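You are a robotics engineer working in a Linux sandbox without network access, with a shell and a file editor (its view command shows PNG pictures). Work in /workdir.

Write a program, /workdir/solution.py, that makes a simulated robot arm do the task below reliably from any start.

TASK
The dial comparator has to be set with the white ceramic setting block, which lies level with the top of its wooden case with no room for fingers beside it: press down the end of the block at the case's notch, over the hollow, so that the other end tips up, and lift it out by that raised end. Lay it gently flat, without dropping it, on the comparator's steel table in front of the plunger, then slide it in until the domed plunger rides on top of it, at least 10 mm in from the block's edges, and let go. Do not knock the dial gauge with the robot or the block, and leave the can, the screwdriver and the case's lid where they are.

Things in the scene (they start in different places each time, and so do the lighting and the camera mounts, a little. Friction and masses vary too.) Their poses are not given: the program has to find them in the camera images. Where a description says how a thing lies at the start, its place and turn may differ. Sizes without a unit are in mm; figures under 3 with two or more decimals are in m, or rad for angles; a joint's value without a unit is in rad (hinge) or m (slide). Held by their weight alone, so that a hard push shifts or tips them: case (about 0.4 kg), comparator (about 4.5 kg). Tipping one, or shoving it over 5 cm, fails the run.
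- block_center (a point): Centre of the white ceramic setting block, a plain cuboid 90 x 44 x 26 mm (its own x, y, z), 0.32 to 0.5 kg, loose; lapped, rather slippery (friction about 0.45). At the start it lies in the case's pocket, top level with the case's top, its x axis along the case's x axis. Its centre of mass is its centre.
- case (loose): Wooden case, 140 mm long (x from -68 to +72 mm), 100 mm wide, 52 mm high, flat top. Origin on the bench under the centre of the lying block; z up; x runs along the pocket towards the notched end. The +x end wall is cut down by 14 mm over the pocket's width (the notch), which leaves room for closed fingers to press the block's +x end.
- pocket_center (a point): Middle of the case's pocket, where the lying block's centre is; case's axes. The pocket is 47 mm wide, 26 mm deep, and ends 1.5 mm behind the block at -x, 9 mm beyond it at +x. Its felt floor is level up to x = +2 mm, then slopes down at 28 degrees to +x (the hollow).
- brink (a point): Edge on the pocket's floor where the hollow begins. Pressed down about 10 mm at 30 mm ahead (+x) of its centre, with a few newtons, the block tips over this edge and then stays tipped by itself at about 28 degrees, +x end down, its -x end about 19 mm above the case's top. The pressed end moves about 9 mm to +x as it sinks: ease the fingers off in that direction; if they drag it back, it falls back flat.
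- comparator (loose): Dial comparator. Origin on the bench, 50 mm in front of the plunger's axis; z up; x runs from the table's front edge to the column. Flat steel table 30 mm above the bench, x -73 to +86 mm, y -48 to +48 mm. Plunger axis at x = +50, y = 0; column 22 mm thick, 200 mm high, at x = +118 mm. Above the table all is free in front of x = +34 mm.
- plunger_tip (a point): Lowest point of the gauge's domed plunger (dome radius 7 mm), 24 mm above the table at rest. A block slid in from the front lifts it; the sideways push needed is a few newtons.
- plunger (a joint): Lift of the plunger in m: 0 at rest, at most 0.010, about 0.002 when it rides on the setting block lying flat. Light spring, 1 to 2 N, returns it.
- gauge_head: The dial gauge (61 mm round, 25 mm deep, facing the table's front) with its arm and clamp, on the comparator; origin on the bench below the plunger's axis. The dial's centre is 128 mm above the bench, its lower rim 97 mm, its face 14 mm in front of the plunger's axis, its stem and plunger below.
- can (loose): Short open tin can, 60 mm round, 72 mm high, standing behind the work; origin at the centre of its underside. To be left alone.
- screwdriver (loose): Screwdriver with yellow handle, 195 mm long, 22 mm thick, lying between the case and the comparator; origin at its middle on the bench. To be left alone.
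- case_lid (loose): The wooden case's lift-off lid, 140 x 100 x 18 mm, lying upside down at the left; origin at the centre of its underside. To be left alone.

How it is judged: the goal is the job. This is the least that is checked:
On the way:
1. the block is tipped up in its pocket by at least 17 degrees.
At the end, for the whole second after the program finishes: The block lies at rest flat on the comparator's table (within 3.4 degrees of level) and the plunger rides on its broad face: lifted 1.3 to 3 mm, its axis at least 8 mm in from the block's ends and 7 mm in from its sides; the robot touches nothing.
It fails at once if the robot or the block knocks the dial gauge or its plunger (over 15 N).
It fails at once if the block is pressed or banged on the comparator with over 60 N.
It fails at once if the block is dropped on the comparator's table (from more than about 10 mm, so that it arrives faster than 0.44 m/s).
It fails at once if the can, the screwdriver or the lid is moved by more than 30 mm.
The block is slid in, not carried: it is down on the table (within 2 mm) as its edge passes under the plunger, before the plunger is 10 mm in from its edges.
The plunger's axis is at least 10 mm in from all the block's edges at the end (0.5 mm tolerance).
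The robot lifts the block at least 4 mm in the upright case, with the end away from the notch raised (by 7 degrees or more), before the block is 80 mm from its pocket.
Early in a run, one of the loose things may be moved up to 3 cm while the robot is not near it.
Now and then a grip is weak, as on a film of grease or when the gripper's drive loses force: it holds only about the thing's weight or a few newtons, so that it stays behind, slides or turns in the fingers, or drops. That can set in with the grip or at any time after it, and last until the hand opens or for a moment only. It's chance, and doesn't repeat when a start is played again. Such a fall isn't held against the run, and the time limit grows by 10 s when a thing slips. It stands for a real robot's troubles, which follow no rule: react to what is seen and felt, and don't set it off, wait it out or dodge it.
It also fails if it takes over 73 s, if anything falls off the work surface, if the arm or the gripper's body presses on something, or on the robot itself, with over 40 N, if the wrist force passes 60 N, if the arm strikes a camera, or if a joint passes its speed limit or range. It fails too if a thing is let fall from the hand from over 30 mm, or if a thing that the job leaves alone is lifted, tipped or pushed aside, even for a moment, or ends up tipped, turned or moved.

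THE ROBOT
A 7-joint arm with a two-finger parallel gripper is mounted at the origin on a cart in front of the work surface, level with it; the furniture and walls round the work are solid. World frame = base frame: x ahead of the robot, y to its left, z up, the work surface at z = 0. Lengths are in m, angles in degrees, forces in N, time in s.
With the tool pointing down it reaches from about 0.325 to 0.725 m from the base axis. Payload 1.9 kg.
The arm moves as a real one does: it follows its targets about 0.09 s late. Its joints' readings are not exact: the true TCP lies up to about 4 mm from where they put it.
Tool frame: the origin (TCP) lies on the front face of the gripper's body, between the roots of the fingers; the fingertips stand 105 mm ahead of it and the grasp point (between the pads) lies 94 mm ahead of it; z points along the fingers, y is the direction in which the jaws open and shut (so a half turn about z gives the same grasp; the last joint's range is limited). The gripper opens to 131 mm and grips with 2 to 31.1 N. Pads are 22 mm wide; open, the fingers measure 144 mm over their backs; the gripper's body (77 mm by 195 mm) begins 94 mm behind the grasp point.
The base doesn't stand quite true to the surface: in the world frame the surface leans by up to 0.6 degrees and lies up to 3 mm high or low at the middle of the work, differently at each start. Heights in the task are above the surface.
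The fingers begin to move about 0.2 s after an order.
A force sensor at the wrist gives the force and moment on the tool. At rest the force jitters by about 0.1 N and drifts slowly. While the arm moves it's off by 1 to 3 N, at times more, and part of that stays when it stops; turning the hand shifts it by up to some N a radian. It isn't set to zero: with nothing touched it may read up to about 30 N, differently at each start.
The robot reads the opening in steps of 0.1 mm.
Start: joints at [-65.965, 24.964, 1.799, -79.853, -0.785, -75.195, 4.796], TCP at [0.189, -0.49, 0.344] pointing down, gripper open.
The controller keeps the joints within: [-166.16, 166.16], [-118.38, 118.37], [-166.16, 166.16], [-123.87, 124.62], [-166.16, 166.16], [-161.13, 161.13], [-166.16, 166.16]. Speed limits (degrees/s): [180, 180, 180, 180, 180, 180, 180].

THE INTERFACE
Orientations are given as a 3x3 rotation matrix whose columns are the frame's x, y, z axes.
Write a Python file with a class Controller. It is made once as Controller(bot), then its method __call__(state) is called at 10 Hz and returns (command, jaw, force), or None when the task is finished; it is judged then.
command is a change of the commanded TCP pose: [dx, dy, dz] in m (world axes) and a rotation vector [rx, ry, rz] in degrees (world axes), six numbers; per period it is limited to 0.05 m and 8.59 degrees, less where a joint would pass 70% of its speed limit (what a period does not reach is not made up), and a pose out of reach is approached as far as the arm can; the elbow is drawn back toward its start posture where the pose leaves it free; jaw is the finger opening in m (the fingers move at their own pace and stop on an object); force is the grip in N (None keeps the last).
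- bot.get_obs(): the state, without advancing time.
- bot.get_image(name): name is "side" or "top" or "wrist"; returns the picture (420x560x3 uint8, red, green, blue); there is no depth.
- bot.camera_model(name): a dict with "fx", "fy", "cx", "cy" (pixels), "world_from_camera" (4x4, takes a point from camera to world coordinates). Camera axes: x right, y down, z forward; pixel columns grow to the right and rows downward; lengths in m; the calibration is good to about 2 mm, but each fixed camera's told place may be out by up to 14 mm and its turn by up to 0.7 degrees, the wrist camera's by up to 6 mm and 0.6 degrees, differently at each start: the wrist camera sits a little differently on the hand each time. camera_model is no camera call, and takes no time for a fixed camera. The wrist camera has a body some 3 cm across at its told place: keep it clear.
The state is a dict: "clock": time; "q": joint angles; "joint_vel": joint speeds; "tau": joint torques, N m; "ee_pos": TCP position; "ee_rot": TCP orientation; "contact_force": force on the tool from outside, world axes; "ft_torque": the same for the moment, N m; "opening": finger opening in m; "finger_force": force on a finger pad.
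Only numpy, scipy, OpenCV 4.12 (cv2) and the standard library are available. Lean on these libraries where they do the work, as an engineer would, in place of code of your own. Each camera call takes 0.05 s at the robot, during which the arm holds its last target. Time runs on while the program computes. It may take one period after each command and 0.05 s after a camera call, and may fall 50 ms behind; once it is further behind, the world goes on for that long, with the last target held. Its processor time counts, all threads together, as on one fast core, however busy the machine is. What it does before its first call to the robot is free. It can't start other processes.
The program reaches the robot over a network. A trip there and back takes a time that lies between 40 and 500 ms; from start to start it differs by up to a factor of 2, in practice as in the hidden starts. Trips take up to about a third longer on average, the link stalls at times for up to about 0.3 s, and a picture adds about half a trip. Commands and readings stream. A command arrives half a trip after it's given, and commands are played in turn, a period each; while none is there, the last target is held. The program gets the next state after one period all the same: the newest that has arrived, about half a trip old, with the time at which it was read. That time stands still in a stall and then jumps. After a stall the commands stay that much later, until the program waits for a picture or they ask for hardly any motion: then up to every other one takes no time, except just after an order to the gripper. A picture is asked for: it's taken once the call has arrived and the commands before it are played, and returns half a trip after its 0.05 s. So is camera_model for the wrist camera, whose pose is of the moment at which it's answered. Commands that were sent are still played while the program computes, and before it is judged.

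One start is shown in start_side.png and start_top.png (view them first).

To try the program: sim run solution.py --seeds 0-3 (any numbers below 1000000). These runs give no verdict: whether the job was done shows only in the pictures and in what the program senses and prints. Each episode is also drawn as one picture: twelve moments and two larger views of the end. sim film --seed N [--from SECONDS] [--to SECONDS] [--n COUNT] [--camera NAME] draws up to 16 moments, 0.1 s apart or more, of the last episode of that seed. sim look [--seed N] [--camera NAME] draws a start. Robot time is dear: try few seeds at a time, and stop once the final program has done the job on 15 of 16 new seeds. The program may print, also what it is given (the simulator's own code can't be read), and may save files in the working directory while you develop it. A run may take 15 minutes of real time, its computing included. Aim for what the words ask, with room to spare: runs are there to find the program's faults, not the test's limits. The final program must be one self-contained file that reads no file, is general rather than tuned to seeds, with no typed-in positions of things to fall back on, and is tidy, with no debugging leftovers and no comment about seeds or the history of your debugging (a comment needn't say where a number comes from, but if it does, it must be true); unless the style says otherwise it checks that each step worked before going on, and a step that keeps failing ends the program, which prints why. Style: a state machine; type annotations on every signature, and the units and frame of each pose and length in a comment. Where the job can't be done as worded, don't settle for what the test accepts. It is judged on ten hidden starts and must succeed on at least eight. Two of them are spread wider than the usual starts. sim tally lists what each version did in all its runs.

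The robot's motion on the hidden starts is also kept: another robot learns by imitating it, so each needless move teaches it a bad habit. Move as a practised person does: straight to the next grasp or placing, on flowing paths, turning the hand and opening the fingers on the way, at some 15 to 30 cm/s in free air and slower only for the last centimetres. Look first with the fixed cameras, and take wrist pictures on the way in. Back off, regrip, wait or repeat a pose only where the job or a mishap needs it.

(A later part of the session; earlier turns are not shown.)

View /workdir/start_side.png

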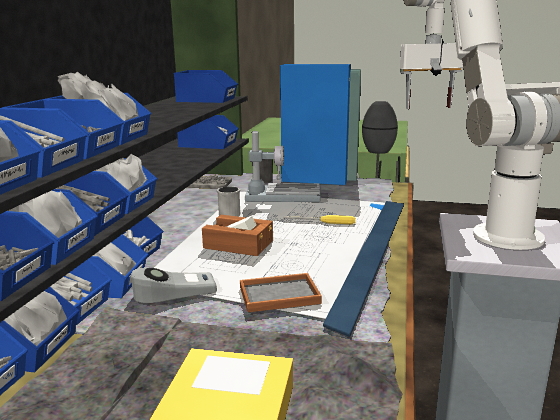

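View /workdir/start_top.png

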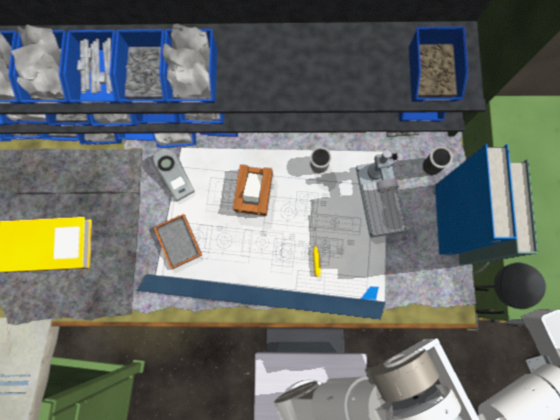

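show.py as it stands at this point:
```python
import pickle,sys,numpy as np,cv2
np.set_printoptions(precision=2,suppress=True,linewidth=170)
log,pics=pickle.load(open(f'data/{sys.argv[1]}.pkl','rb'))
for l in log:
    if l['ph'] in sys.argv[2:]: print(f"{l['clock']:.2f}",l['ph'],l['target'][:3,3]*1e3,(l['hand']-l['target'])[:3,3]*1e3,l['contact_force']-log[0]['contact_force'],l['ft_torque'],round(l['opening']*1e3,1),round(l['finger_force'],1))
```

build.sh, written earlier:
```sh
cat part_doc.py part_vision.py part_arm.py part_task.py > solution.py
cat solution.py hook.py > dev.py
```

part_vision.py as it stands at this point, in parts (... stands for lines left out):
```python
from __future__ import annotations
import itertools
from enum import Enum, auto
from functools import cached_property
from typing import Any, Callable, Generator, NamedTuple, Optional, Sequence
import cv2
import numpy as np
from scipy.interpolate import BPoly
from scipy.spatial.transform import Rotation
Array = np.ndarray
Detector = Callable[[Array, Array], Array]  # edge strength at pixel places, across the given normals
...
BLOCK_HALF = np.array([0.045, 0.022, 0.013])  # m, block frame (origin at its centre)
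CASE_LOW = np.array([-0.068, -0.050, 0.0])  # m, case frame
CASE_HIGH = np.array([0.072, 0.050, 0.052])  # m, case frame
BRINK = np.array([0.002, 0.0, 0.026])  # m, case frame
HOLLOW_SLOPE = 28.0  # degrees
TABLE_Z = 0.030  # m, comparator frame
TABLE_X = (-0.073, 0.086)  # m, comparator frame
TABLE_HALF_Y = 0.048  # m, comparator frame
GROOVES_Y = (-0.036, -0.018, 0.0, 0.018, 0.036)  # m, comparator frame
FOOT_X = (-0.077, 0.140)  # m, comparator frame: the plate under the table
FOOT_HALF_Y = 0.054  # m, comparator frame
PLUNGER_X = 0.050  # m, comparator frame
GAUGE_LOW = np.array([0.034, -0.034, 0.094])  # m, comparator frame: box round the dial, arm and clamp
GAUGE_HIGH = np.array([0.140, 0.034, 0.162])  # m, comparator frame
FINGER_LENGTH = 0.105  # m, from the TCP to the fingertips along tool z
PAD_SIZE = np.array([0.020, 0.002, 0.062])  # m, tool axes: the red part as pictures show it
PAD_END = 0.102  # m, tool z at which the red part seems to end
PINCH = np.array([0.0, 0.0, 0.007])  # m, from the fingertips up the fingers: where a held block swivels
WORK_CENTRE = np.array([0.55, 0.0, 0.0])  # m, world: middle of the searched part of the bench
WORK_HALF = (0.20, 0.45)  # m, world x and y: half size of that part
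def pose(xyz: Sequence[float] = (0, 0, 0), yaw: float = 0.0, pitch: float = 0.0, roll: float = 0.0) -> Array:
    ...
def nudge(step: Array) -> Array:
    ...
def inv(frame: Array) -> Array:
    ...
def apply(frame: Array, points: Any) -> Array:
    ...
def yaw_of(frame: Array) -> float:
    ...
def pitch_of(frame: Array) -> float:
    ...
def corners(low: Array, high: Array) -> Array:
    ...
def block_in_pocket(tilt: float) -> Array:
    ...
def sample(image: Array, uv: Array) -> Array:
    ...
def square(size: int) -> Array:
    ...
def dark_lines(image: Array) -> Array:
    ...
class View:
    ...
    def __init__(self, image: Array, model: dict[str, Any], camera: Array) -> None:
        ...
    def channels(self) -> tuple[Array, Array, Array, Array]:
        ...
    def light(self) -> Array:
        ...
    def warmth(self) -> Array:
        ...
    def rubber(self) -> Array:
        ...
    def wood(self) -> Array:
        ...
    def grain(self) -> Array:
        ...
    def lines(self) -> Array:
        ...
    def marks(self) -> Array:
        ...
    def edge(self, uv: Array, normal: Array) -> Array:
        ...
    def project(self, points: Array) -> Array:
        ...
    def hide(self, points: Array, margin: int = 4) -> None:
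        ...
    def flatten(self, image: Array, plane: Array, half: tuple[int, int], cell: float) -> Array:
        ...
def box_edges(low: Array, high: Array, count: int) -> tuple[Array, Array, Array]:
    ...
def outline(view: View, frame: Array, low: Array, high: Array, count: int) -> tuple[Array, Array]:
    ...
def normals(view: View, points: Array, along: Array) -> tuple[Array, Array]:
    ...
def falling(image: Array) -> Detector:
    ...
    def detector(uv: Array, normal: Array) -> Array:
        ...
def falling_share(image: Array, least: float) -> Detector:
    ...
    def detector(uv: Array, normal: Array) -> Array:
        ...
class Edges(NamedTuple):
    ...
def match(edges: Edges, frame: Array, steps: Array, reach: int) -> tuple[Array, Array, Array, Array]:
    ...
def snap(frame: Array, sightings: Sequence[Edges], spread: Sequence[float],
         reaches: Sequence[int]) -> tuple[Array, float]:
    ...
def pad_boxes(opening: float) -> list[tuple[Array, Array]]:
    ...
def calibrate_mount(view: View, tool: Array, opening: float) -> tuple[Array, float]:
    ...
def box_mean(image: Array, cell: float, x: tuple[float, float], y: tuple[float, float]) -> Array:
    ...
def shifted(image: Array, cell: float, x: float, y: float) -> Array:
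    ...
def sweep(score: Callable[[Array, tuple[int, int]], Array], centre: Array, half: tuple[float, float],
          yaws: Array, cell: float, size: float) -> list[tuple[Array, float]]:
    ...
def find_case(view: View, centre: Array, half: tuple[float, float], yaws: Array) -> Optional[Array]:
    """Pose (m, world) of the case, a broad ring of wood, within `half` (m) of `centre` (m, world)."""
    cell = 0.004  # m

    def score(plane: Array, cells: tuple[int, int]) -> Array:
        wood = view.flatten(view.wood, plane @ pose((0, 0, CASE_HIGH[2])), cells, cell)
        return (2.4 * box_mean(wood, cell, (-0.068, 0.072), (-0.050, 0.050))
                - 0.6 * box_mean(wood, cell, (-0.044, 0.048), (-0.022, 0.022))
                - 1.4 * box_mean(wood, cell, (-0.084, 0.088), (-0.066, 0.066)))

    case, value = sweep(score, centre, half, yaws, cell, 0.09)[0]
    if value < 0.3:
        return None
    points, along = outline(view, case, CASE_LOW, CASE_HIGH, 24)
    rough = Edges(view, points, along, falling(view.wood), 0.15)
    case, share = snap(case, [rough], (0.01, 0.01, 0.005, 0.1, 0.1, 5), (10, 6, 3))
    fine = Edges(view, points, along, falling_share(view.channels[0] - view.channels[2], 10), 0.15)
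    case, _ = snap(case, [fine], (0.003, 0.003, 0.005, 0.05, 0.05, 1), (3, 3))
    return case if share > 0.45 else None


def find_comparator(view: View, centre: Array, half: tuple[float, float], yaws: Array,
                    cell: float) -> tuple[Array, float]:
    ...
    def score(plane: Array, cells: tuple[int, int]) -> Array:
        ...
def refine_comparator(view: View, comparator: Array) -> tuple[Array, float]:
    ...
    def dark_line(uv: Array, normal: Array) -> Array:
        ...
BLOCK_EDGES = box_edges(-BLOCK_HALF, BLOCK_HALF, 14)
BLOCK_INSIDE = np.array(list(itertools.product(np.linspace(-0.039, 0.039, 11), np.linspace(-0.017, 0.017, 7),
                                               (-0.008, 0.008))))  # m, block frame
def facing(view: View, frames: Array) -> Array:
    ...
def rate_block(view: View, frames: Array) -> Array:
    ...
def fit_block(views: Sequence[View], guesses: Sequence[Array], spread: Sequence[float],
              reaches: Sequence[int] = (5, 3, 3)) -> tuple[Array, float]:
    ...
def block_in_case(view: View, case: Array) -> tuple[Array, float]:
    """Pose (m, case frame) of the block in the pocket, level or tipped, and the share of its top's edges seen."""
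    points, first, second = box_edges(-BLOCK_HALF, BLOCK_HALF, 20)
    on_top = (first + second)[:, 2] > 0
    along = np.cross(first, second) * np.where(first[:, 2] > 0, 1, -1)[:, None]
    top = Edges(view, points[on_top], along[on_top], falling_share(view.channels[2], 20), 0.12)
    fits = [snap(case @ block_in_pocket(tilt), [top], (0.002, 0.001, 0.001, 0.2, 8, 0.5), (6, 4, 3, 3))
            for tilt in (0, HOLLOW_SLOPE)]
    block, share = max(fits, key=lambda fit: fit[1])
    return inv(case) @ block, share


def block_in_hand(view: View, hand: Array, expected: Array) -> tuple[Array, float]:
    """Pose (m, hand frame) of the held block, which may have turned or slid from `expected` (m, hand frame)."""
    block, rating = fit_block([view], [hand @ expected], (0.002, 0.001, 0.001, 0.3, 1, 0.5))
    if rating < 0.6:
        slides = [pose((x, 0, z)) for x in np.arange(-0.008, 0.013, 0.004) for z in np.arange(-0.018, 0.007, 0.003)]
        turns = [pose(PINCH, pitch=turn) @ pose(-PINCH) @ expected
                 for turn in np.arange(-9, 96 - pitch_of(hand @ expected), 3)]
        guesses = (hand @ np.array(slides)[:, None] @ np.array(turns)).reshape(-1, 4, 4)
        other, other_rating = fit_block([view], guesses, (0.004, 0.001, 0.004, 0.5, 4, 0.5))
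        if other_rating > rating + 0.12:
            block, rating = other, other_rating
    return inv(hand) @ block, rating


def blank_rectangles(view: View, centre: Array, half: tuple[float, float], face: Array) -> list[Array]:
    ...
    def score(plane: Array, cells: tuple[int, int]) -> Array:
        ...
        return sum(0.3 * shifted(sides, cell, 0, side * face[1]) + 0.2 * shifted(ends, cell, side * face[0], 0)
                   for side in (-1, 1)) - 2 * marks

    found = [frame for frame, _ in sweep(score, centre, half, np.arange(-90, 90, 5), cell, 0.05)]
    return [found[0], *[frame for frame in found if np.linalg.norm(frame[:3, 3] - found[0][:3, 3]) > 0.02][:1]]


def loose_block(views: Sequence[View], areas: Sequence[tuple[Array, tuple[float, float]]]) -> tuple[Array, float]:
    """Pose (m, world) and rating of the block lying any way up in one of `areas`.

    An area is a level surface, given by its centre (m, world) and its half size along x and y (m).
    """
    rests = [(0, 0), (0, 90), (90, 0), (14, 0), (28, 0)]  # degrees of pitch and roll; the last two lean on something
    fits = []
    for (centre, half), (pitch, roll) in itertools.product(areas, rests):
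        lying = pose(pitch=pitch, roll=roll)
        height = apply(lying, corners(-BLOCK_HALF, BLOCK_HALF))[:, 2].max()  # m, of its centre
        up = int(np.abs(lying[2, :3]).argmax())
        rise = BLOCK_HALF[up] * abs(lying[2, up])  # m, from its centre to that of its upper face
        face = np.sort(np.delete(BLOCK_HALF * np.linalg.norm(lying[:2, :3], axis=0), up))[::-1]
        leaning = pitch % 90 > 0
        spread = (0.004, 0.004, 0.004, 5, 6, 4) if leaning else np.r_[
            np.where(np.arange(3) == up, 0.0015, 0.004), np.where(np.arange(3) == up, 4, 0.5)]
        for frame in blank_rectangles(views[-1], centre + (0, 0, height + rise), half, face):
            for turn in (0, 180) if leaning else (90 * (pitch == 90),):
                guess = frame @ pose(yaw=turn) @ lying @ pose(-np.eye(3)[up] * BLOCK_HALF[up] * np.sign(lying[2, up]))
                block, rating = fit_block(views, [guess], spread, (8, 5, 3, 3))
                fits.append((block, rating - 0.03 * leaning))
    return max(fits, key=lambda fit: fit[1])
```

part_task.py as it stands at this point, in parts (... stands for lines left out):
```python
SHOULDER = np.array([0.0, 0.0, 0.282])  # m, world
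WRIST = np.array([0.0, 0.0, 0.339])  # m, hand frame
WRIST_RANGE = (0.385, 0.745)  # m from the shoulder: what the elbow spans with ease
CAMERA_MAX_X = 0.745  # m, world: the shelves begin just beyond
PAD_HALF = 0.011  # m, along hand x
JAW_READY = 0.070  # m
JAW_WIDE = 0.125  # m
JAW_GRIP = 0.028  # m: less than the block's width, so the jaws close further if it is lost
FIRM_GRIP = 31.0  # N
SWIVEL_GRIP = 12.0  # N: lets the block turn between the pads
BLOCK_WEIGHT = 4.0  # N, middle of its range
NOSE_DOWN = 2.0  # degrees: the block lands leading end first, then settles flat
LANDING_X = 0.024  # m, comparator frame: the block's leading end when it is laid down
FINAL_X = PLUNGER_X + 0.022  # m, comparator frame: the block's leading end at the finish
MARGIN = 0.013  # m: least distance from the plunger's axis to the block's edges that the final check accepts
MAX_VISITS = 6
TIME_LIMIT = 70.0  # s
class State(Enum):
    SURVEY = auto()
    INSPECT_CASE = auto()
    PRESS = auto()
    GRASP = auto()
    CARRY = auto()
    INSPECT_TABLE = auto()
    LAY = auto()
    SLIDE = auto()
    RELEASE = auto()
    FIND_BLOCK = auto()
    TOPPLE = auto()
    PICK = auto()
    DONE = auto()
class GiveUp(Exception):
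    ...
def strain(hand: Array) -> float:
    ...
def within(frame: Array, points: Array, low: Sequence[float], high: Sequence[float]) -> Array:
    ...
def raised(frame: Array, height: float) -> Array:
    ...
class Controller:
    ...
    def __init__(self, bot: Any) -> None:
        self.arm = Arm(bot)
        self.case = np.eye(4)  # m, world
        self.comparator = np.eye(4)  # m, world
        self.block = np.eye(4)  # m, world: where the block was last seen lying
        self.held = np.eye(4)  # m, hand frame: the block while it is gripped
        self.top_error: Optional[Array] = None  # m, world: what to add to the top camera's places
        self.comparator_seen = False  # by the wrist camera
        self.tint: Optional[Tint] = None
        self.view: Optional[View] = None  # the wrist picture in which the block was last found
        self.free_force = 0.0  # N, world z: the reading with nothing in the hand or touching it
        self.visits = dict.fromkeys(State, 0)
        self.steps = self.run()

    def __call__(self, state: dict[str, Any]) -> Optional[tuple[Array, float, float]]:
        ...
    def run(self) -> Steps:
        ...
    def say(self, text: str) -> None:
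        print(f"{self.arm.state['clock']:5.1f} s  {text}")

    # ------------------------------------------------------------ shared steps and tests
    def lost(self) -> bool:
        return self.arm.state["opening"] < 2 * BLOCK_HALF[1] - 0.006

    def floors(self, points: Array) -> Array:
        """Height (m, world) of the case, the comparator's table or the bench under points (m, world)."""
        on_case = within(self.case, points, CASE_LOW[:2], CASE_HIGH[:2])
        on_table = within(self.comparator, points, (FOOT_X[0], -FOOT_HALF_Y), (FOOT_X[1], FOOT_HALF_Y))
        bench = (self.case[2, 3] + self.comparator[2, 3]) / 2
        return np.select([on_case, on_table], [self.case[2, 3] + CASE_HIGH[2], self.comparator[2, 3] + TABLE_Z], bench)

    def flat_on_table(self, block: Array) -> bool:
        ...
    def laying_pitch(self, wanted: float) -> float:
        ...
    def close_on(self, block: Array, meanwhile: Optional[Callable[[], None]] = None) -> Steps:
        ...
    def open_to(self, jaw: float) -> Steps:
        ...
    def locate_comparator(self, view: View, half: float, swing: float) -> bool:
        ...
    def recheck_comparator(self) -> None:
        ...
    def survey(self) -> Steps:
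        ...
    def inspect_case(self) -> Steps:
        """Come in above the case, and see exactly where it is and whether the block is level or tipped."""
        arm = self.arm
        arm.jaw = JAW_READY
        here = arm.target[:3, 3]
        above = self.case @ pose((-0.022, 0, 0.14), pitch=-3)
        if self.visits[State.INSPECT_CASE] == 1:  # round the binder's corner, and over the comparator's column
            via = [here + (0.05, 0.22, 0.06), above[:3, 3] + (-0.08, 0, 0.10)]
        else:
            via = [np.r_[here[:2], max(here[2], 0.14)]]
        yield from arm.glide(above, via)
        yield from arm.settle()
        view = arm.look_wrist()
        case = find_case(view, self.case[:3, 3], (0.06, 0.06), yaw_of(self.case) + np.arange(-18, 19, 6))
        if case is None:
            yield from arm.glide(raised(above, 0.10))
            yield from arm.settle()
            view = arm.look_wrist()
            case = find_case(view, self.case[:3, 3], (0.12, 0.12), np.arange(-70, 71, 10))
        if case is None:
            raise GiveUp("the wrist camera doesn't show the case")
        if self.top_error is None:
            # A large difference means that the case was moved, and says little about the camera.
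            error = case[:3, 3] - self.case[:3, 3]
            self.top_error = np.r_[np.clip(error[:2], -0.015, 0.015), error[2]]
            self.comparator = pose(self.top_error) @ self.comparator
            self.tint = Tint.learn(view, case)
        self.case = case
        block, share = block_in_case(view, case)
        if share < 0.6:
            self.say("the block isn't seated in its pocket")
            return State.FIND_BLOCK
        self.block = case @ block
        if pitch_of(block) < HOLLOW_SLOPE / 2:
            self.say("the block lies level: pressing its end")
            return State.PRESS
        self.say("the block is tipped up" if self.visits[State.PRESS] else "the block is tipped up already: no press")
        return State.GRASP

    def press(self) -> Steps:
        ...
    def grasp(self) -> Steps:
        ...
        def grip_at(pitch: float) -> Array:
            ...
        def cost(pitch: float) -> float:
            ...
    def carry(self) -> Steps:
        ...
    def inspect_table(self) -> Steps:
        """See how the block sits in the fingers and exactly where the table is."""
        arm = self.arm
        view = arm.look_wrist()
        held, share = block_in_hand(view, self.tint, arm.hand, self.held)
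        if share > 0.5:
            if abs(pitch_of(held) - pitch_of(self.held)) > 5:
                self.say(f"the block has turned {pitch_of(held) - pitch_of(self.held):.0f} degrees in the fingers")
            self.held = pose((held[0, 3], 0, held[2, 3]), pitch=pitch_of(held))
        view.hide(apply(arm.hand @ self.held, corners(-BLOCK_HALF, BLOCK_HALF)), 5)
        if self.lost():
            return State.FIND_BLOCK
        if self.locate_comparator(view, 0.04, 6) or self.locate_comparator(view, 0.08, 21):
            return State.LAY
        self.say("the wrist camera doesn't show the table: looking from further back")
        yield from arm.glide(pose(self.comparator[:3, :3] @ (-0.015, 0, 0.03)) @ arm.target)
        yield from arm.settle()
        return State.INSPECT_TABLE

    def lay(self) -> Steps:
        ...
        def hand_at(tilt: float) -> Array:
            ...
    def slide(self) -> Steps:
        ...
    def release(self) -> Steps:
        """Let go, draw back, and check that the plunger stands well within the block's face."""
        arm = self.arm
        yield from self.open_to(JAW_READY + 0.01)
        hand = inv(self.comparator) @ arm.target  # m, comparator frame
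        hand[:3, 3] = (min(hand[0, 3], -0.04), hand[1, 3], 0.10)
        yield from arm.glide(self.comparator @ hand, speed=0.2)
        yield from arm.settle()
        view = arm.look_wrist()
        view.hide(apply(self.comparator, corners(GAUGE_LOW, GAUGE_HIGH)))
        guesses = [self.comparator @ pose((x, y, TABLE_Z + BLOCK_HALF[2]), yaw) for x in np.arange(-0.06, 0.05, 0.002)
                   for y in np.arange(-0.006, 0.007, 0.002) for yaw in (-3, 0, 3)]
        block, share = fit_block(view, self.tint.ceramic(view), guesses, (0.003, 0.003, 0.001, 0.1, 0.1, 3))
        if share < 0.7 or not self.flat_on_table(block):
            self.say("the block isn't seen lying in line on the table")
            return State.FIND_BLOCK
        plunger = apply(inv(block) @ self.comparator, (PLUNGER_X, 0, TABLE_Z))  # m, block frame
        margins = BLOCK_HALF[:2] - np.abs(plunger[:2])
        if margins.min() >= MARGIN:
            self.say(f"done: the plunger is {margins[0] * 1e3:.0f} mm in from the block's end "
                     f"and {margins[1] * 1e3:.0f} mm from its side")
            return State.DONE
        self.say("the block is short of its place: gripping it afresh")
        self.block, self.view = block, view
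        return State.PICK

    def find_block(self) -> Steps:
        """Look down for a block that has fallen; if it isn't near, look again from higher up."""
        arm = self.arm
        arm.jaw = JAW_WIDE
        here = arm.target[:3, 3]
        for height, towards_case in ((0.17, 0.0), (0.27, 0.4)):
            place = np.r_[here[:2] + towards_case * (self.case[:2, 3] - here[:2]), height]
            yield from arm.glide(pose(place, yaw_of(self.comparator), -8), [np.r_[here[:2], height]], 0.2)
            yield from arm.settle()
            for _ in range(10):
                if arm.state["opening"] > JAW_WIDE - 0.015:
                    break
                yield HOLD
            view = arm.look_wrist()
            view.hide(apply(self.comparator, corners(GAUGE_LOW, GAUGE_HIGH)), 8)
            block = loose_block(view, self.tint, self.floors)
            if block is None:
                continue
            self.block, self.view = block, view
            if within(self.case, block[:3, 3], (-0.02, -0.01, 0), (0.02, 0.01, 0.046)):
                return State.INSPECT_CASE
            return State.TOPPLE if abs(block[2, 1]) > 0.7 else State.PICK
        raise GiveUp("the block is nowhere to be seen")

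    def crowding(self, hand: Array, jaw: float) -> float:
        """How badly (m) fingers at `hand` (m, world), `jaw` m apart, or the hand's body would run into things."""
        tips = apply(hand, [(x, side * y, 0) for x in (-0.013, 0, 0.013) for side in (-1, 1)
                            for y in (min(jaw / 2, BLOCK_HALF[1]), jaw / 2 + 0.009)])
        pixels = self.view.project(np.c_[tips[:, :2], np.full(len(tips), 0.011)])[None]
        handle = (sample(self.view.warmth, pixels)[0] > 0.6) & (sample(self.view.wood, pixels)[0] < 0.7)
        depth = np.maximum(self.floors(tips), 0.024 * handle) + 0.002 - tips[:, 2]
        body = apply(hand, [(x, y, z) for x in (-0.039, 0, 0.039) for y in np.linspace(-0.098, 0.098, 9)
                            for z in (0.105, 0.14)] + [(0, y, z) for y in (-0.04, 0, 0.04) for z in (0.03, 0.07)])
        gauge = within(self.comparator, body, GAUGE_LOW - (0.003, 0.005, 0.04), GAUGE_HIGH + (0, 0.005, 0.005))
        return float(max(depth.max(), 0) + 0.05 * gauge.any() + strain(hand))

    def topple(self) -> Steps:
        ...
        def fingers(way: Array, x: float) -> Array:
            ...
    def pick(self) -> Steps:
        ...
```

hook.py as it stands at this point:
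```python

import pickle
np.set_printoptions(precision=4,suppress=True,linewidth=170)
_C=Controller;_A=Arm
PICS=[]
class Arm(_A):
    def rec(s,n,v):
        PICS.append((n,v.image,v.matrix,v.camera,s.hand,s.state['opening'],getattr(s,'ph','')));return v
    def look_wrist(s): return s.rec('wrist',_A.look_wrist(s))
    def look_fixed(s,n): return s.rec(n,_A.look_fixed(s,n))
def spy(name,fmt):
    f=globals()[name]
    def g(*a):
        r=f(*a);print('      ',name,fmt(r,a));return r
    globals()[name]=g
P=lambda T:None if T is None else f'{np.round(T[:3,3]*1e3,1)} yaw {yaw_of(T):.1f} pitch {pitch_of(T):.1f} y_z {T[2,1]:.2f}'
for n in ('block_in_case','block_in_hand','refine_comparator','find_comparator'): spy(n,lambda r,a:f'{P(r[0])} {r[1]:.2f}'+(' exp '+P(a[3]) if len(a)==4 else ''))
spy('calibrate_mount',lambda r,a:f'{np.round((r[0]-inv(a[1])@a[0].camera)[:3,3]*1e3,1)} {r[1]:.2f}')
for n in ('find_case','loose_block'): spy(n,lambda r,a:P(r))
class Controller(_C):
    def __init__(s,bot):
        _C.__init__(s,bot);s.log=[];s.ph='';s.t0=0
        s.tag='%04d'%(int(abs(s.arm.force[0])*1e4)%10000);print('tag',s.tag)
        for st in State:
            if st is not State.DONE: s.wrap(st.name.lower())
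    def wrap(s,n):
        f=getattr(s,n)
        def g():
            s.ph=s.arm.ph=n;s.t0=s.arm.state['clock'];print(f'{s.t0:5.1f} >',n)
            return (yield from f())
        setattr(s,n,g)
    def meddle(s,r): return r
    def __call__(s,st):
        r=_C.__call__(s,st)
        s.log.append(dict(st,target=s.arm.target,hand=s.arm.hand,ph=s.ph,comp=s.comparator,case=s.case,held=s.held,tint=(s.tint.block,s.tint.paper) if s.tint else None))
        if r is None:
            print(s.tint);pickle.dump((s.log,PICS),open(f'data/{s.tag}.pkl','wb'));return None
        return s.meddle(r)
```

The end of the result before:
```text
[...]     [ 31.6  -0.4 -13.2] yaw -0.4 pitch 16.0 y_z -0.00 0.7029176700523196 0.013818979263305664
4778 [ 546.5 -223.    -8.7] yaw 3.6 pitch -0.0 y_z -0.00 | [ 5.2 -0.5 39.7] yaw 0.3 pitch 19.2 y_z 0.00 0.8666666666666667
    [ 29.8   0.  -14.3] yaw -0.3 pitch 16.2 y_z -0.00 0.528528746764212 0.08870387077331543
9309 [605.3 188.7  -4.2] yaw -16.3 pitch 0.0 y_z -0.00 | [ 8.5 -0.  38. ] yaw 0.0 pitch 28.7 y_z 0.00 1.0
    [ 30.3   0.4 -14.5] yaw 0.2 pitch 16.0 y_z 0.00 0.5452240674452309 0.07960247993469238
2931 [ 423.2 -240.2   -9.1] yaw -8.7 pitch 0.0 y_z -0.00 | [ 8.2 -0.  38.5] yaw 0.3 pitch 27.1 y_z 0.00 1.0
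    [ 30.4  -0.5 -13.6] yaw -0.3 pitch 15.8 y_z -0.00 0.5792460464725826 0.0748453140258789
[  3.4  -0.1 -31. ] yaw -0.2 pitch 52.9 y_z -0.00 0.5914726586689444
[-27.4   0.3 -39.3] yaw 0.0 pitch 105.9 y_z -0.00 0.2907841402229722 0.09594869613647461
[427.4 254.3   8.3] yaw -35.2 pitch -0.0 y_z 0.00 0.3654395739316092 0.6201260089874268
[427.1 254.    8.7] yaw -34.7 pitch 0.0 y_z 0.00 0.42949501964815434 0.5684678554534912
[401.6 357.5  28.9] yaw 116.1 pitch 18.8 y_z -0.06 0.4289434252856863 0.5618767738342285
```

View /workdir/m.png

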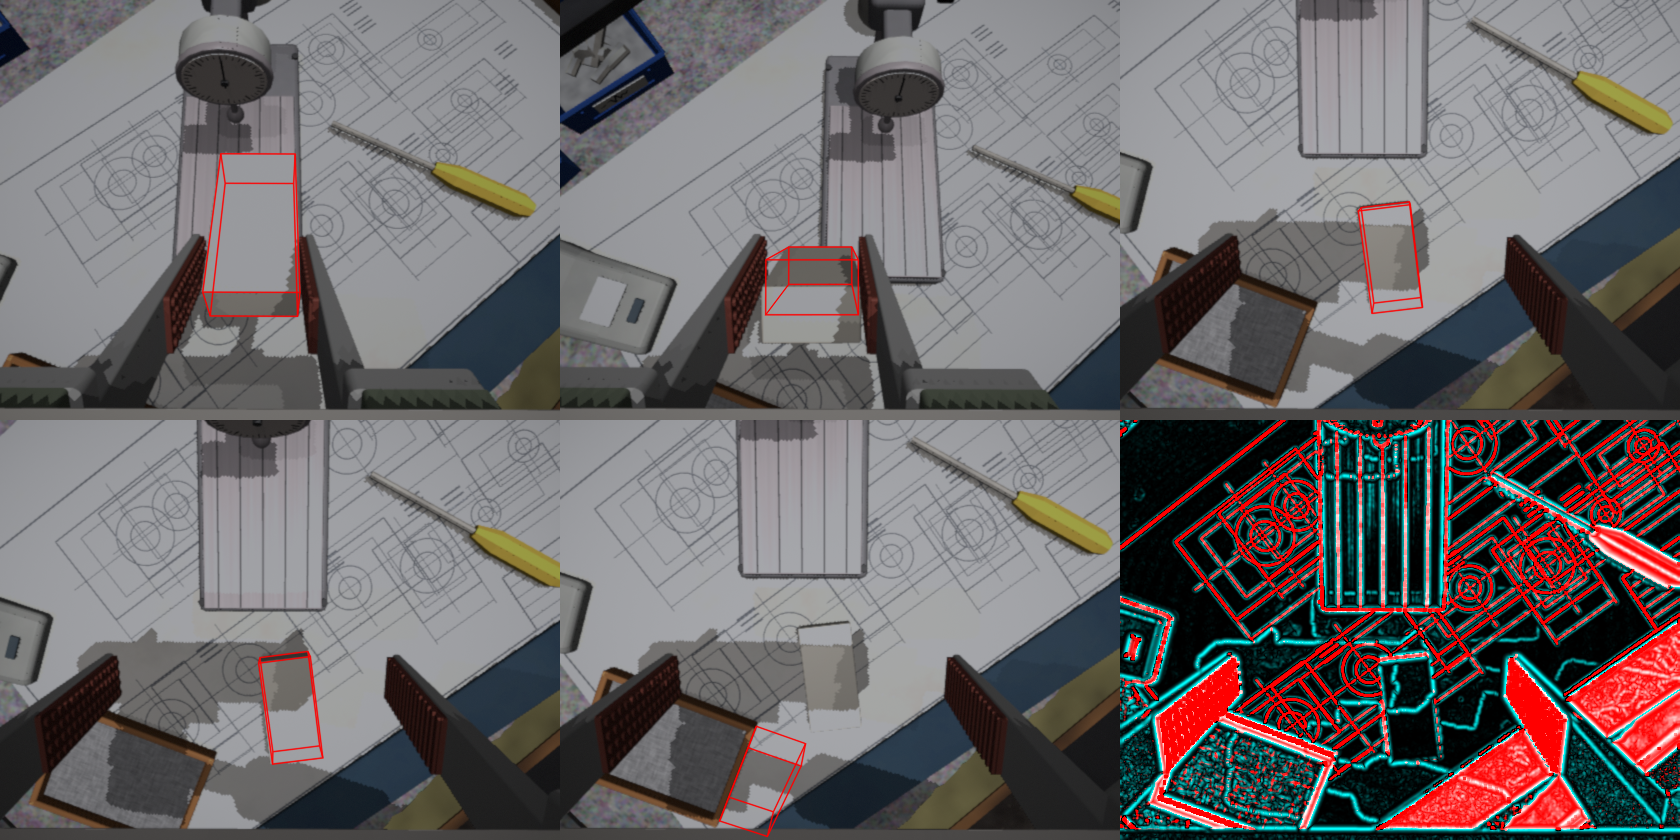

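```bash
cd /workdir; for t in 6881 4778 9309; do python3 show.py $t grasp | tail -8;  done; python3 show.py 4778 lay slide release
```

```text
5.12 grasp [581.14 224.97  93.31] [ 9.1   3.43 34.42] [ 0.08 -0.58 -0.59] [ 0.46 -0.15  0.03] 70.0 0.0
5.22 grasp [580.08 224.76  75.8 ] [ 5.9   1.03 37.38] [ 0.58 -0.2  -1.6 ] [ 0.42 -0.17  0.02] 70.0 0.0
5.33 grasp [579.94 224.74  60.83] [ 2.76 -0.27 35.36] [ 0.76  0.97 -0.57] [ 0.43 -0.19  0.02] 70.0 0.0
5.42 grasp [579.93 224.73  52.8 ] [ 1.83 -1.59 25.29] [0.08 1.61 0.69] [ 0.44 -0.25  0.01] 70.0 0.0
5.52 grasp [579.93 224.73  50.55] [ 0.05 -3.65 10.89] [-1.58 -1.09 -0.7 ] [ 0.34 -0.23  0.03] 70.0 0.0
5.62 grasp [579.93 224.73  50.55] [-0.24  0.29  3.18] [-0.04  0.66  0.04] [ 0.43 -0.23  0.01] 70.0 0.0
5.72 grasp [579.93 224.73  50.55] [-0.05  0.5   1.92] [-0.99  0.11  2.39] [0.58 0.08 0.06] 70.0 1.0
5.94 grasp [579.93 224.73  50.55] [0.83 2.13 1.66] [-0.2   1.24  4.71] [ 0.82 -0.07 -0.03] 61.4 2.4
5.09 grasp [ 525.28 -224.79   85.27] [ 0.06 -0.28 28.99] [-0.52 -1.1   0.05] [ 0.01 -0.12  0.01] 70.0 0.0
5.19 grasp [ 525.3  -224.79   69.59] [ 0.36  0.28 31.93] [-0.51 -0.04  0.73] [ 0.02 -0.15  0.02] 70.0 0.0
5.29 grasp [ 525.3  -224.79   55.94] [ 0.56  0.09 31.63] [ 0.26 -0.52 -0.76] [ 0.   -0.19  0.01] 70.0 0.0
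5.39 grasp [ 525.3  -224.79   48.65] [ 1.08  0.47 22.57] [ 0.61 -0.29  1.31] [-0.02 -0.25  0.02] 70.0 0.0
5.49 grasp [ 525.3  -224.79   46.59] [-0.21  2.92  8.34] [ 0.06  0.02 -1.5 ] [ 0.04 -0.25  0.  ] 70.0 0.0
5.59 grasp [ 525.3  -224.79   46.59] [0.11 0.65 2.24] [-0.22 -0.17 -0.38] [ 0.01 -0.25  0.01] 70.0 0.0
5.69 grasp [ 525.3  -224.79   46.59] [0.23 0.41 1.65] [-1.47  1.13  3.83] [ 0.34  0.15 -0.02] 70.0 1.9
5.91 grasp [ 525.3  -224.79   46.59] [0.79 1.04 1.52] [-1.57  2.28  5.58] [ 0.62  0.19 -0.07] 61.4 2.9
4.88 grasp [584.85 194.48  93.55] [-3.41  1.33 33.95] [1.03 0.59 0.8 ] [-0.01  0.54 -0.06] 70.0 0.0
4.98 grasp [585.21 194.5   76.48] [-1.61  0.35 36.43] [ 0.35  0.41 -0.01] [ 0.    0.46 -0.05] 70.0 0.0
5.08 grasp [585.26 194.5   61.76] [-0.37 -0.17 36.99] [0.92 2.2  0.7 ] [-0.03  0.43 -0.04] 70.0 0.0
5.18 grasp [585.26 194.5   53.87] [ 0.7  -0.81 27.63] [ 0.58 -0.03 -0.11] [-0.05  0.42 -0.01] 70.0 0.0
5.28 grasp [585.26 194.5   51.66] [-0.25 -3.19 11.11] [ 0.65 -0.58 -0.95] [-0.13  0.33 -0.  ] 70.0 0.0
5.38 grasp [585.26 194.5   51.66] [-0.45  0.16  3.21] [-0.19  0.02 -0.53] [-0.03  0.35 -0.02] 70.0 0.0
5.48 grasp [585.26 194.5   51.66] [-0.32  0.19  2.64] [-1.5  -0.4   6.59] [-0.12  1.11 -0.01] 70.0 3.4
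5.71 grasp [585.26 194.5   51.66] [ 0.09 -0.52  2.55] [-0.88 -1.31  7.06] [-0.32  0.96  0.03] 62.8 3.3
8.21 lay [462.59  63.36 115.4 ] [-0.78 -1.45  0.9 ] [-0.5  -0.1  -4.66] [0.12 0.37 0.04] 43.8 31.0
8.56 lay [465.31  68.39 112.19] [-3.12 -5.87  3.92] [-0.16 -0.19 -4.46] [0.07 0.41 0.03] 43.8 31.0
8.65 lay [470.06  77.17 106.15] [ -7.28 -13.69   9.35] [-0.32 -0.   -4.  ] [0.05 0.41 0.02] 43.8 31.0
8.75 lay [475.61  87.44  98.16] [-10.56 -20.01  14.93] [-0.61 -0.26 -4.49] [0.02 0.41 0.01] 43.8 31.0
8.86 lay [480.9   97.23  89.09] [-11.21 -20.97  18.21] [-0.67 -0.06 -4.57] [0.08 0.41 0.03] 43.8 31.0
8.96 lay [485.64 105.98  78.75] [-10.63 -20.08  20.78] [ 1.2  -0.45 -4.36] [0.04 0.4  0.01] 43.8 31.0
9.06 lay [489.31 112.76  67.08] [ -9.07 -16.3   23.29] [ 0.36  1.02 -4.68] [0.09 0.4  0.03] 43.8 31.0
9.16 lay [491.1  116.08  56.55] [ -5.89 -10.5   23.72] [ 0.39 -0.12 -3.57] [0.07 0.38 0.02] 43.8 31.0
9.25 lay [491.48 116.78  50.44] [-2.72 -3.47 19.21] [-0.38  0.54 -3.68] [0.1  0.37 0.04] 43.8 31.0
9.36 lay [491.5  116.81  48.73] [-0.71  1.28  8.8 ] [-0.75  0.45 -4.1 ] [0.12 0.38 0.04] 43.8 31.0
9.45 lay [491.5  116.81  48.73] [-0.02  1.41  2.27] [-0.82 -0.51 -4.43] [0.05 0.43 0.02] 43.8 31.0
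9.56 lay [491.36 116.83  47.43] [1.02 1.45 1.24] [-0.25 -0.38 -4.01] [0.07 0.4  0.02] 43.8 31.0
9.66 lay [491.22 116.84  46.14] [1.23 1.22 2.51] [-0.4  -0.13 -4.09] [0.05 0.4  0.02] 43.8 31.0
9.75 lay [491.08 116.86  44.85] [1.63 1.34 3.38] [ 0.16 -0.01 -3.81] [0.06 0.36 0.03] 43.8 31.0
9.85 lay [490.94 116.87  43.56] [1.18 1.35 3.05] [-0.17 -0.37 -4.11] [0.06 0.41 0.01] 43.8 31.0
9.96 lay [490.8  116.89  42.27] [1.01 1.24 2.72] [-0.28 -0.29 -4.35] [0.05 0.4  0.03] 43.8 31.0
10.05 lay [490.66 116.9   40.97] [1.02 1.29 2.78] [-0.19  0.28 -4.39] [0.07 0.4  0.02] 43.8 31.0
10.16 lay [490.66 116.9   39.97] [0.85 1.28 2.38] [-0.89 -0.09 -3.23] [0.05 0.34 0.02] 43.8 31.0
10.25 lay [490.66 116.9   38.97] [1.45 1.32 2.81] [-0.9  -0.34 -1.47] [0.02 0.21 0.01] 43.8 31.0
10.36 lay [490.66 116.9   37.97] [1.75 1.39 3.07] [-2.07 -0.35  1.04] [-0.05  0.07 -0.02] 43.8 31.0
10.46 lay [490.66 116.9   36.97] [1.65 1.22 2.94] [-2.25 -0.53  0.89] [-0.05  0.03 -0.04] 43.8 31.0
10.55 lay [490.66 116.9   35.97] [1.79 1.29 3.41] [-3.02 -0.48  4.45] [-0.06  0.16 -0.04] 43.8 31.0
10.65 slide [492.   116.76  36.37] [0.81 1.43 3.  ] [-5.63  0.01 12.26] [ 0.02  0.25 -0.02] 43.8 31.0
10.76 slide [494.97 116.46  36.87] [-1.66  1.73  2.48] [-6.73  0.13 16.69] [-0.01  0.33 -0.02] 43.8 31.0
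10.86 slide [498.23 116.13  37.37] [-3.83  2.05  1.99] [-5.98 -0.04 15.15] [-0.11  0.32 -0.04] 43.8 31.0
10.96 slide [501.49 115.8   37.76] [-4.99  2.38  1.62] [-5.61  0.31 12.42] [ 0.05  0.29 -0.  ] 43.8 31.0
11.06 slide [504.75 115.46  38.09] [-5.29  2.48  1.32] [-4.93  0.61 10.57] [0.09 0.25 0.03] 43.8 31.0
11.08 slide [508.02 115.13  38.36] [-7.79  2.73  1.07] [-4.58  0.69  9.22] [0.12 0.24 0.02] 43.8 31.0
11.26 slide [511.28 114.8   38.55] [-5.66  2.51  0.92] [-3.8   0.35  7.33] [0.15 0.18 0.03] 43.8 31.0
11.36 slide [514.54 114.47  38.73] [-5.84  2.52  0.76] [-3.62  0.5   6.93] [0.18 0.17 0.05] 43.8 31.0
11.46 slide [517.8  114.13  38.87] [-6.01  2.51  0.64] [-4.08  0.16  5.97] [0.19 0.15 0.06] 43.8 31.0
11.55 slide [521.07 113.8   39.05] [-6.42  2.53  0.47] [-4.04  0.52  7.03] [0.25 0.24 0.07] 43.8 31.0
11.65 slide [524.33 113.47  39.24] [-7.63  2.65  0.29] [-5.06 -0.04  7.38] [0.28 0.45 0.06] 43.8 31.0
11.76 slide [527.59 113.14  39.36] [-6.7   2.48  0.21] [-3.88  0.31  5.53] [0.24 0.28 0.06] 43.8 31.0
11.86 slide [530.85 112.8   39.46] [-6.91  2.49  0.13] [-3.76  0.41  4.9 ] [0.24 0.27 0.06] 43.8 31.0
11.96 slide [534.12 112.47  39.55] [-7.    2.44  0.05] [-3.67  0.77  4.64] [0.23 0.27 0.07] 43.8 31.0
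12.06 slide [537.08 112.17  39.64] [-6.74  2.4   0.  ] [-3.96  0.29  4.8 ] [0.23 0.26 0.06] 43.8 31.0
12.16 slide [538.42 112.03  39.73] [-4.86  2.19 -0.08] [-3.67  0.15  4.88] [0.23 0.26 0.06] 43.8 31.0
12.26 release [538.42 112.03  39.73] [-1.85  1.87 -0.05] [-3.75  0.47  5.28] [0.24 0.23 0.07] 43.8 31.0
12.35 release [538.42 112.03  39.73] [-0.16  1.68 -0.05] [-3.56  0.33  4.82] [0.24 0.25 0.06] 43.8 31.0
12.45 release [538.42 112.03  39.73] [ 0.35  1.62 -0.06] [-3.59 -0.16  4.96] [0.16 0.21 0.05] 43.8 31.0
12.56 release [537.34 112.14  41.47] [ 1.63  1.56 -2.53] [ 0.53  0.07 -0.15] [ 0.03 -0.    0.03] 49.7 0.0
12.66 release [533.4  112.54  47.85] [ 5.35  1.06 -9.19] [-0.22  0.13  0.05] [0.04 0.03 0.02] 68.8 0.0
12.75 release [525.91 113.31  59.97] [ 11.98  -0.55 -20.72] [-0.18 -0.56 -0.78] [0.   0.05 0.02] 78.4 0.0
12.85 release [516.65 114.25  74.94] [ 18.46  -1.02 -30.47] [-0.42 -0.34 -0.92] [0.03 0.03 0.03] 79.8 0.0
12.96 release [509.16 115.01  87.06] [ 18.84  -1.11 -30.78] [ 0.87  0.07 -0.48] [0.01 0.05 0.02] 80.0 0.0
13.06 release [505.22 115.41  93.44] [ 14.67  -0.13 -22.04] [-0.4  -0.63  0.54] [0.01 0.06 0.03] 80.0 0.0
13.16 release [504.14 115.52  95.18] [  8.33   0.99 -10.15] [-0.35  0.07 -0.36] [0.02 0.06 0.02] 80.0 0.0
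13.26 release [504.14 115.52  95.18] [ 3.6   1.69 -2.11] [-1.24 -0.72 -0.46] [0.02 0.05 0.02] 80.0 0.0
13.36 release [504.64 116.76  94.78] [0. 0. 0.] [-0.32 -0.11  0.31] [0.03 0.04 0.02] 80.0 0.0
```

```bash
cd /workdir; python3 - <<'E'
s=open('part_vision.py').read()
s=s.replace("BRINK =","CASE_BEVEL = np.array([0.0006, 0.0005, 0.0])  # m: its rounded edges make its outline this much smaller\nBRINK =",1)
s=s.replace("outline(view, case, CASE_LOW, CASE_HIGH, 24)","outline(view, case, CASE_LOW + CASE_BEVEL, CASE_HIGH - CASE_BEVEL, 24)")
s=s.replace('''def inv(''','''def shifts(xs: Sequence[float], ys: Sequence[float], zs: Sequence[float]) -> Array:
    """Unturned 4x4 poses on a grid of places (m)."""
    out = np.tile(np.eye(4), (len(xs) * len(ys) * len(zs), 1, 1))
    out[:, :3, 3] = list(itertools.product(xs, ys, zs))
    return out


def inv(''')
s=s.replace("slides = [pose((x, 0, z)) for x in np.arange(-0.008, 0.013, 0.004) for z in np.arange(-0.018, 0.007, 0.003)]","slides = shifts(np.arange(-0.008, 0.013, 0.004), [0], np.arange(-0.018, 0.007, 0.003))").replace("np.array(slides)[:, None]","slides[:, None]")
a=s.index("    fits = [snap(case @ block_in_pocket");b=s.index("def block_in_hand")
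s=s[:a]+'''    fits = []
    for tilt, slide in ((0, 0), (HOLLOW_SLOPE, 0.002)):
        block, share = snap(case @ block_in_pocket(tilt) @ pose((slide, 0, 0)), [top],
                            (0.001, 0.001, 0.0001, 0.05, 0.1, 0.5), (5, 3, 3))
        strength = top.detector(*normals(view, apply(block, top.points)[None], top.along @ block[:3, :3].T))
        fits.append((strength.clip(0).mean(), inv(case) @ block, share))
    DEBUG(fits)
    return max(fits, key=lambda fit: fit[0])[1:]


'''+s[b:]
s=s.replace("areas: Sequence[tuple[Array, tuple[float, float]]]) -> tuple[Array, float]:","areas: Sequence[tuple[Array, tuple[float, float]]],\n                floors: Callable[[Array], Array]) -> tuple[Array, float]:")
s=s.replace("its half size along x and y (m).\n","its half size along x and y (m).\n    `floors` gives the height (m, world) of whatever lies under points (m, world).\n")
s=s.replace("(14, 0), (28, 0)]  # degrees of pitch and roll; the last two lean on something","(14, 0), (28, 0), (42, 0)]  # degrees of pitch and roll")
s=s.replace("                fits.append((block, rating - 0.03 * leaning))","""                gap = block[2, 3] - height - floors(block[:3, 3])  # m, from its lowest edge to what is under its centre
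                fits.append((block, rating - 0.04 * leaning - 0.15 * (gap > 0.012 or (gap < -0.012 and not leaning))))""")
s+="\ndef DEBUG(f): print('       level/tipped',[(round(float(a),3),round(c,2)) for a,b,c in f])\n"
open('part_vision.py','w').write(s)
s=open('part_task.py').read()
s=s.replace("        self.tint: Optional[Tint] = None\n","").replace("            self.tint = Tint.learn(view, case)\n","")
s=s.replace('''        held, share = block_in_hand(view, self.tint, arm.hand, self.held)
        if share > 0.5:''','''        held, rating = block_in_hand(view, arm.hand, self.held)
        if rating > 0.25:''')
a=s.index("        guesses = [self.comparator @ pose((x, y");b=s.index("            self.say(\"the block isn't seen lying in line")
s=s[:a]+'''        places = shifts(np.arange(-0.06, 0.05, 0.002), np.arange(-0.006, 0.007, 0.0015), [TABLE_Z + BLOCK_HALF[2]])
        block, rating = fit_block([view], self.comparator @ places, (0.003, 0.003, 0.001, 0.1, 0.1, 3))
        if rating < 0.3 or not self.flat_on_table(block):
'''+s[b:]
a=s.index("    def find_block");b=s.index("    def crowding")
s=s[:a]+'''    def find_block(self) -> Steps:
        """Look for a fallen block from two places; if it isn't near, add a look from higher up."""
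        arm = self.arm
        arm.jaw = JAW_WIDE
        here = arm.target[:3, 3]
        inward = -np.sign(here[1])
        views = []
        for aside, height, half in ((0.0, 0.17, None), (0.06, 0.20, 0.14), (0.0, 0.29, 0.24)):
            place = np.array([min(here[0], 0.62), here[1] + inward * aside, height])
            yield from arm.glide(pose(place, 0, -6), [np.r_[arm.target[:2, 3], height]], 0.2)
            yield from arm.settle()
            views.append(arm.look_wrist())
            views[-1].hide(apply(self.comparator, corners(GAUGE_LOW, GAUGE_HIGH)), 8)
            if half is None:
                continue
            areas = [(np.r_[here[:2] + (0.02, 0), self.bench()], (0.8 * half, half))]
            areas += [(apply(thing, (0, 0, top)), (0.08, 0.07))
                      for thing, top in ((self.comparator, TABLE_Z), (self.case, CASE_HIGH[2]))
                      if np.linalg.norm(thing[:2, 3] - here[:2]) < half + 0.04]
            block, rating = loose_block(views[-2:], areas, self.floors)
            if rating > 0.25:
                self.block, self.view = block, views[-1]
                if within(self.case, block[:3, 3], (-0.02, -0.01, 0), (0.02, 0.01, 0.046)):
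                    return State.INSPECT_CASE
                return State.TOPPLE if abs(block[2, 1]) > 0.7 else State.PICK
        self.say("the block isn't in sight: looking in the case")
        return State.INSPECT_CASE

'''+s[b:]
s=s.replace('''        bench = (self.case[2, 3] + self.comparator[2, 3]) / 2
        return np.select([on_case, on_table], [self.case[2, 3] + CASE_HIGH[2], self.comparator[2, 3] + TABLE_Z], bench)''','''        tops = [self.case[2, 3] + CASE_HIGH[2], self.comparator[2, 3] + TABLE_Z]
        return np.select([on_case, on_table], tops, self.bench())''')
s=s.replace("    def floors(",'''    def bench(self) -> float:
        """Height (m, world) of the work surface."""
        return (self.case[2, 3] + self.comparator[2, 3]) / 2

    def floors(''')
s=s.replace("via = [np.r_[here[:2], max(here[2], 0.14)]]","""far = np.linalg.norm(here[:2] - above[:2, 3]) > 0.1
            via = [np.r_[place[:2], 0.24 if far else 0.14] for place in (here, here, above[:3, 3])]""")
open('part_task.py','w').write(s)
s=open('part_arm.py').read().replace("< 6.0:","< 4.5:");open('part_arm.py','w').write(s)
s=open('hook.py').read()
s=s.replace("+(' exp '+P(a[3]) if len(a)==4 else '')","+(' exp '+P(a[2]) if len(a)==3 and hasattr(a[2],'shape') else '')").replace("'find_comparator'):","'find_comparator','loose_block'):").replace("('find_case','loose_block')","('find_case',)").replace(",tint=(s.tint.block,s.tint.paper) if s.tint else None","").replace("print(s.tint);","")
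s=s.replace("class Controller(_C)","""_fb=fit_block
def fit_block(v,g,*a):
    r=_fb(v,g,*a)
    if len(v)==1 and len(g)==495: print('       on table',P(r[0]),round(r[1],2))
    return r
class Controller(_C)""")
open('hook.py','w').write(s)
E
cat > flat.py <<'E'

_D=Controller
class Controller(_D):
    flat=False
    def grasp(s):
        if s.flat: return (yield from _D.grasp(s))
        s.flat=True;a=s.arm;a.jaw=0
        c=np.array([-.028,0,.013])
        arc=[s.case@pose(apply(block_in_pocket(t),c)+(-.011,0,0)) for t in np.arange(28,-1,-2)]
        arc[0]=s.case@pose((-.020,0,.073));
        yield from a.glide(raised(arc[0],.005),[arc[0][:3,3]+(0,0,.05)],.12)
        yield from a.glide(s.case@pose((-.024,0,.070)),speed=.03)
        yield from a.glide(s.case@pose((-.042,0,.0495)),speed=.015)
        yield from a.glide(s.case@pose((-.046,0,.0495)),speed=.01)
        yield from a.wait(3);print('f',a.force-s.log[0]['contact_force']);a.look_fixed('side')
        yield from a.glide(raised(a.target,.02),speed=.03)
        yield from a.wait(8);a.look_fixed('side')
        return State.INSPECT_CASE
E
sh build.sh; cat dev.py flat.py > devflat.py; sim run devflat.py --seeds 6-7
```

```text
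seed 6: ran (22.35 s, 0.26 s of it while the program computed)
  peaks (forces smoothed over 0.04 s; joint_speed as a share of its limit): {'wrist_N': 19.16, 'joint_speed': 0.3}
  printed:
    tag 6049
      0.0 > survey
           find_case [525.2 185.4 -14. ] yaw -4.5 pitch -0.0 y_z 0.00
           find_comparator [516.6 -90.9   0. ] yaw -4.0 pitch -0.0 y_z 0.00 1.54
           calibrate_mount [ 0.  -1.9  4.7] 0.96
      0.4 > inspect_case
           find_case [519.8 189.2  -0.9] yaw -4.8 pitch -0.0 y_z 0.00
           level/tipped [(0.226, 0.47), (0.465, 1.0)]
           block_in_case [ 8.2 -0.1 37.4] yaw 0.2 pitch 28.0 y_z 0.00 1.00
      5.1 s  the block is tipped up already: no press
      5.1 > grasp
    f [ 4.0423 -1.2826 11.6376]
     11.0 > inspect_case
           find_case [516.9 189.4  -0.2] yaw -4.8 pitch 0.0 y_z 0.00
           level/tipped [(0.289, 0.68), (0.393, 0.82)]
           block_in_case [ 8.8 -0.1 37.1] yaw 0.1 pitch 28.0 y_z 0.00 0.82
     12.2 s  the block is tipped up already: no press
     12.2 > grasp
           find_comparator [540.5 -92.6   0. ] yaw -4.0 pitch -0.0 y_z 0.00 1.55
     13.6 > carry
     15.7 > inspect_table
           block_in_hand [ 31.6  -0.1 -12.5] yaw -0.0 pitch 16.1 y_z -0.00 0.31 exp [ 32.5   0.  -12.4] yaw -0.0 pitch 16.1 y_z 0.00
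           find_comparator [539.3 -86.   -0.9] yaw -4.0 pitch -0.0 y_z 0.00 2.28
           refine_comparator [535.1 -85.7  -0.3] yaw -4.0 pitch 0.0 y_z -0.00 1.00
     16.0 > lay
     18.0 > slide
     19.4 > release
           on table [557.4 -87.5  42. ] yaw -4.2 pitch 0.0 y_z -0.00 0.58
     21.0 s  done: the plunger is 17 mm in from the block's end and 22 mm from its side
seed 7: ran (20.97 s, 0.39 s of it while the program computed)
  peaks (forces smoothed over 0.04 s; joint_speed as a share of its limit): {'wrist_N': 16.38, 'joint_speed': 0.29}
  printed:
    tag 0230
      0.0 > survey
           find_case [ 553.8 -160.3  -14.1] yaw -12.0 pitch -0.0 y_z -0.00
           find_comparator [588.2 159.7   0. ] yaw -4.0 pitch -0.0 y_z 0.00 1.71
           calibrate_mount [0.1 1.3 1.7] 0.87
      0.5 > inspect_case
           find_case [ 542.9 -154.5   -4.6] yaw -10.6 pitch -0.0 y_z 0.00
           level/tipped [(0.185, 0.43), (0.416, 0.83)]
           block_in_case [ 8.3 -0.  37.4] yaw 0.2 pitch 28.0 y_z 0.00 0.83
      3.9 s  the block is tipped up already: no press
      3.9 > grasp
    f [ 4.1307  0.2154 12.2316]
     10.0 > inspect_case
           find_case [ 544.1 -154.9   -3.8] yaw -10.5 pitch 0.0 y_z -0.00
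           level/tipped [(0.304, 0.62), (0.382, 0.73)]
           block_in_case [ 8.5 -0.2 37.3] yaw 0.0 pitch 28.0 y_z 0.00 0.73
     11.2 s  the block is tipped up already: no press
     11.2 > grasp
           find_comparator [576.1 150.9   0. ] yaw -1.0 pitch -0.0 y_z 0.00 1.87
     12.7 > carry
     14.7 > inspect_table
           block_in_hand [ 29.3   0.7 -14. ] yaw 0.2 pitch 16.5 y_z 0.00 0.54 exp [ 31.9   0.  -12.7] yaw -0.0 pitch 16.2 y_z 0.00
           find_comparator [569.1 153.5  -4.6] yaw -2.5 pitch -0.0 y_z 0.00 1.76
           refine_comparator [566.  153.   -1.6] yaw -2.1 pitch -0.0 y_z 0.00 0.98
     14.9 > lay
     16.7 > slide
     18.2 > release
           on table [590.7 153.6  40.7] yaw -1.9 pitch -0.0 y_z 0.00 0.59
     19.6 s  done: the plunger is 20 mm in from the block's end and 20 mm from its side
seed 6 drawn, picture: /workdir/pics/film_10_6.png
seed 7 drawn, picture: /workdir/pics/film_10_7.png
2 run
```

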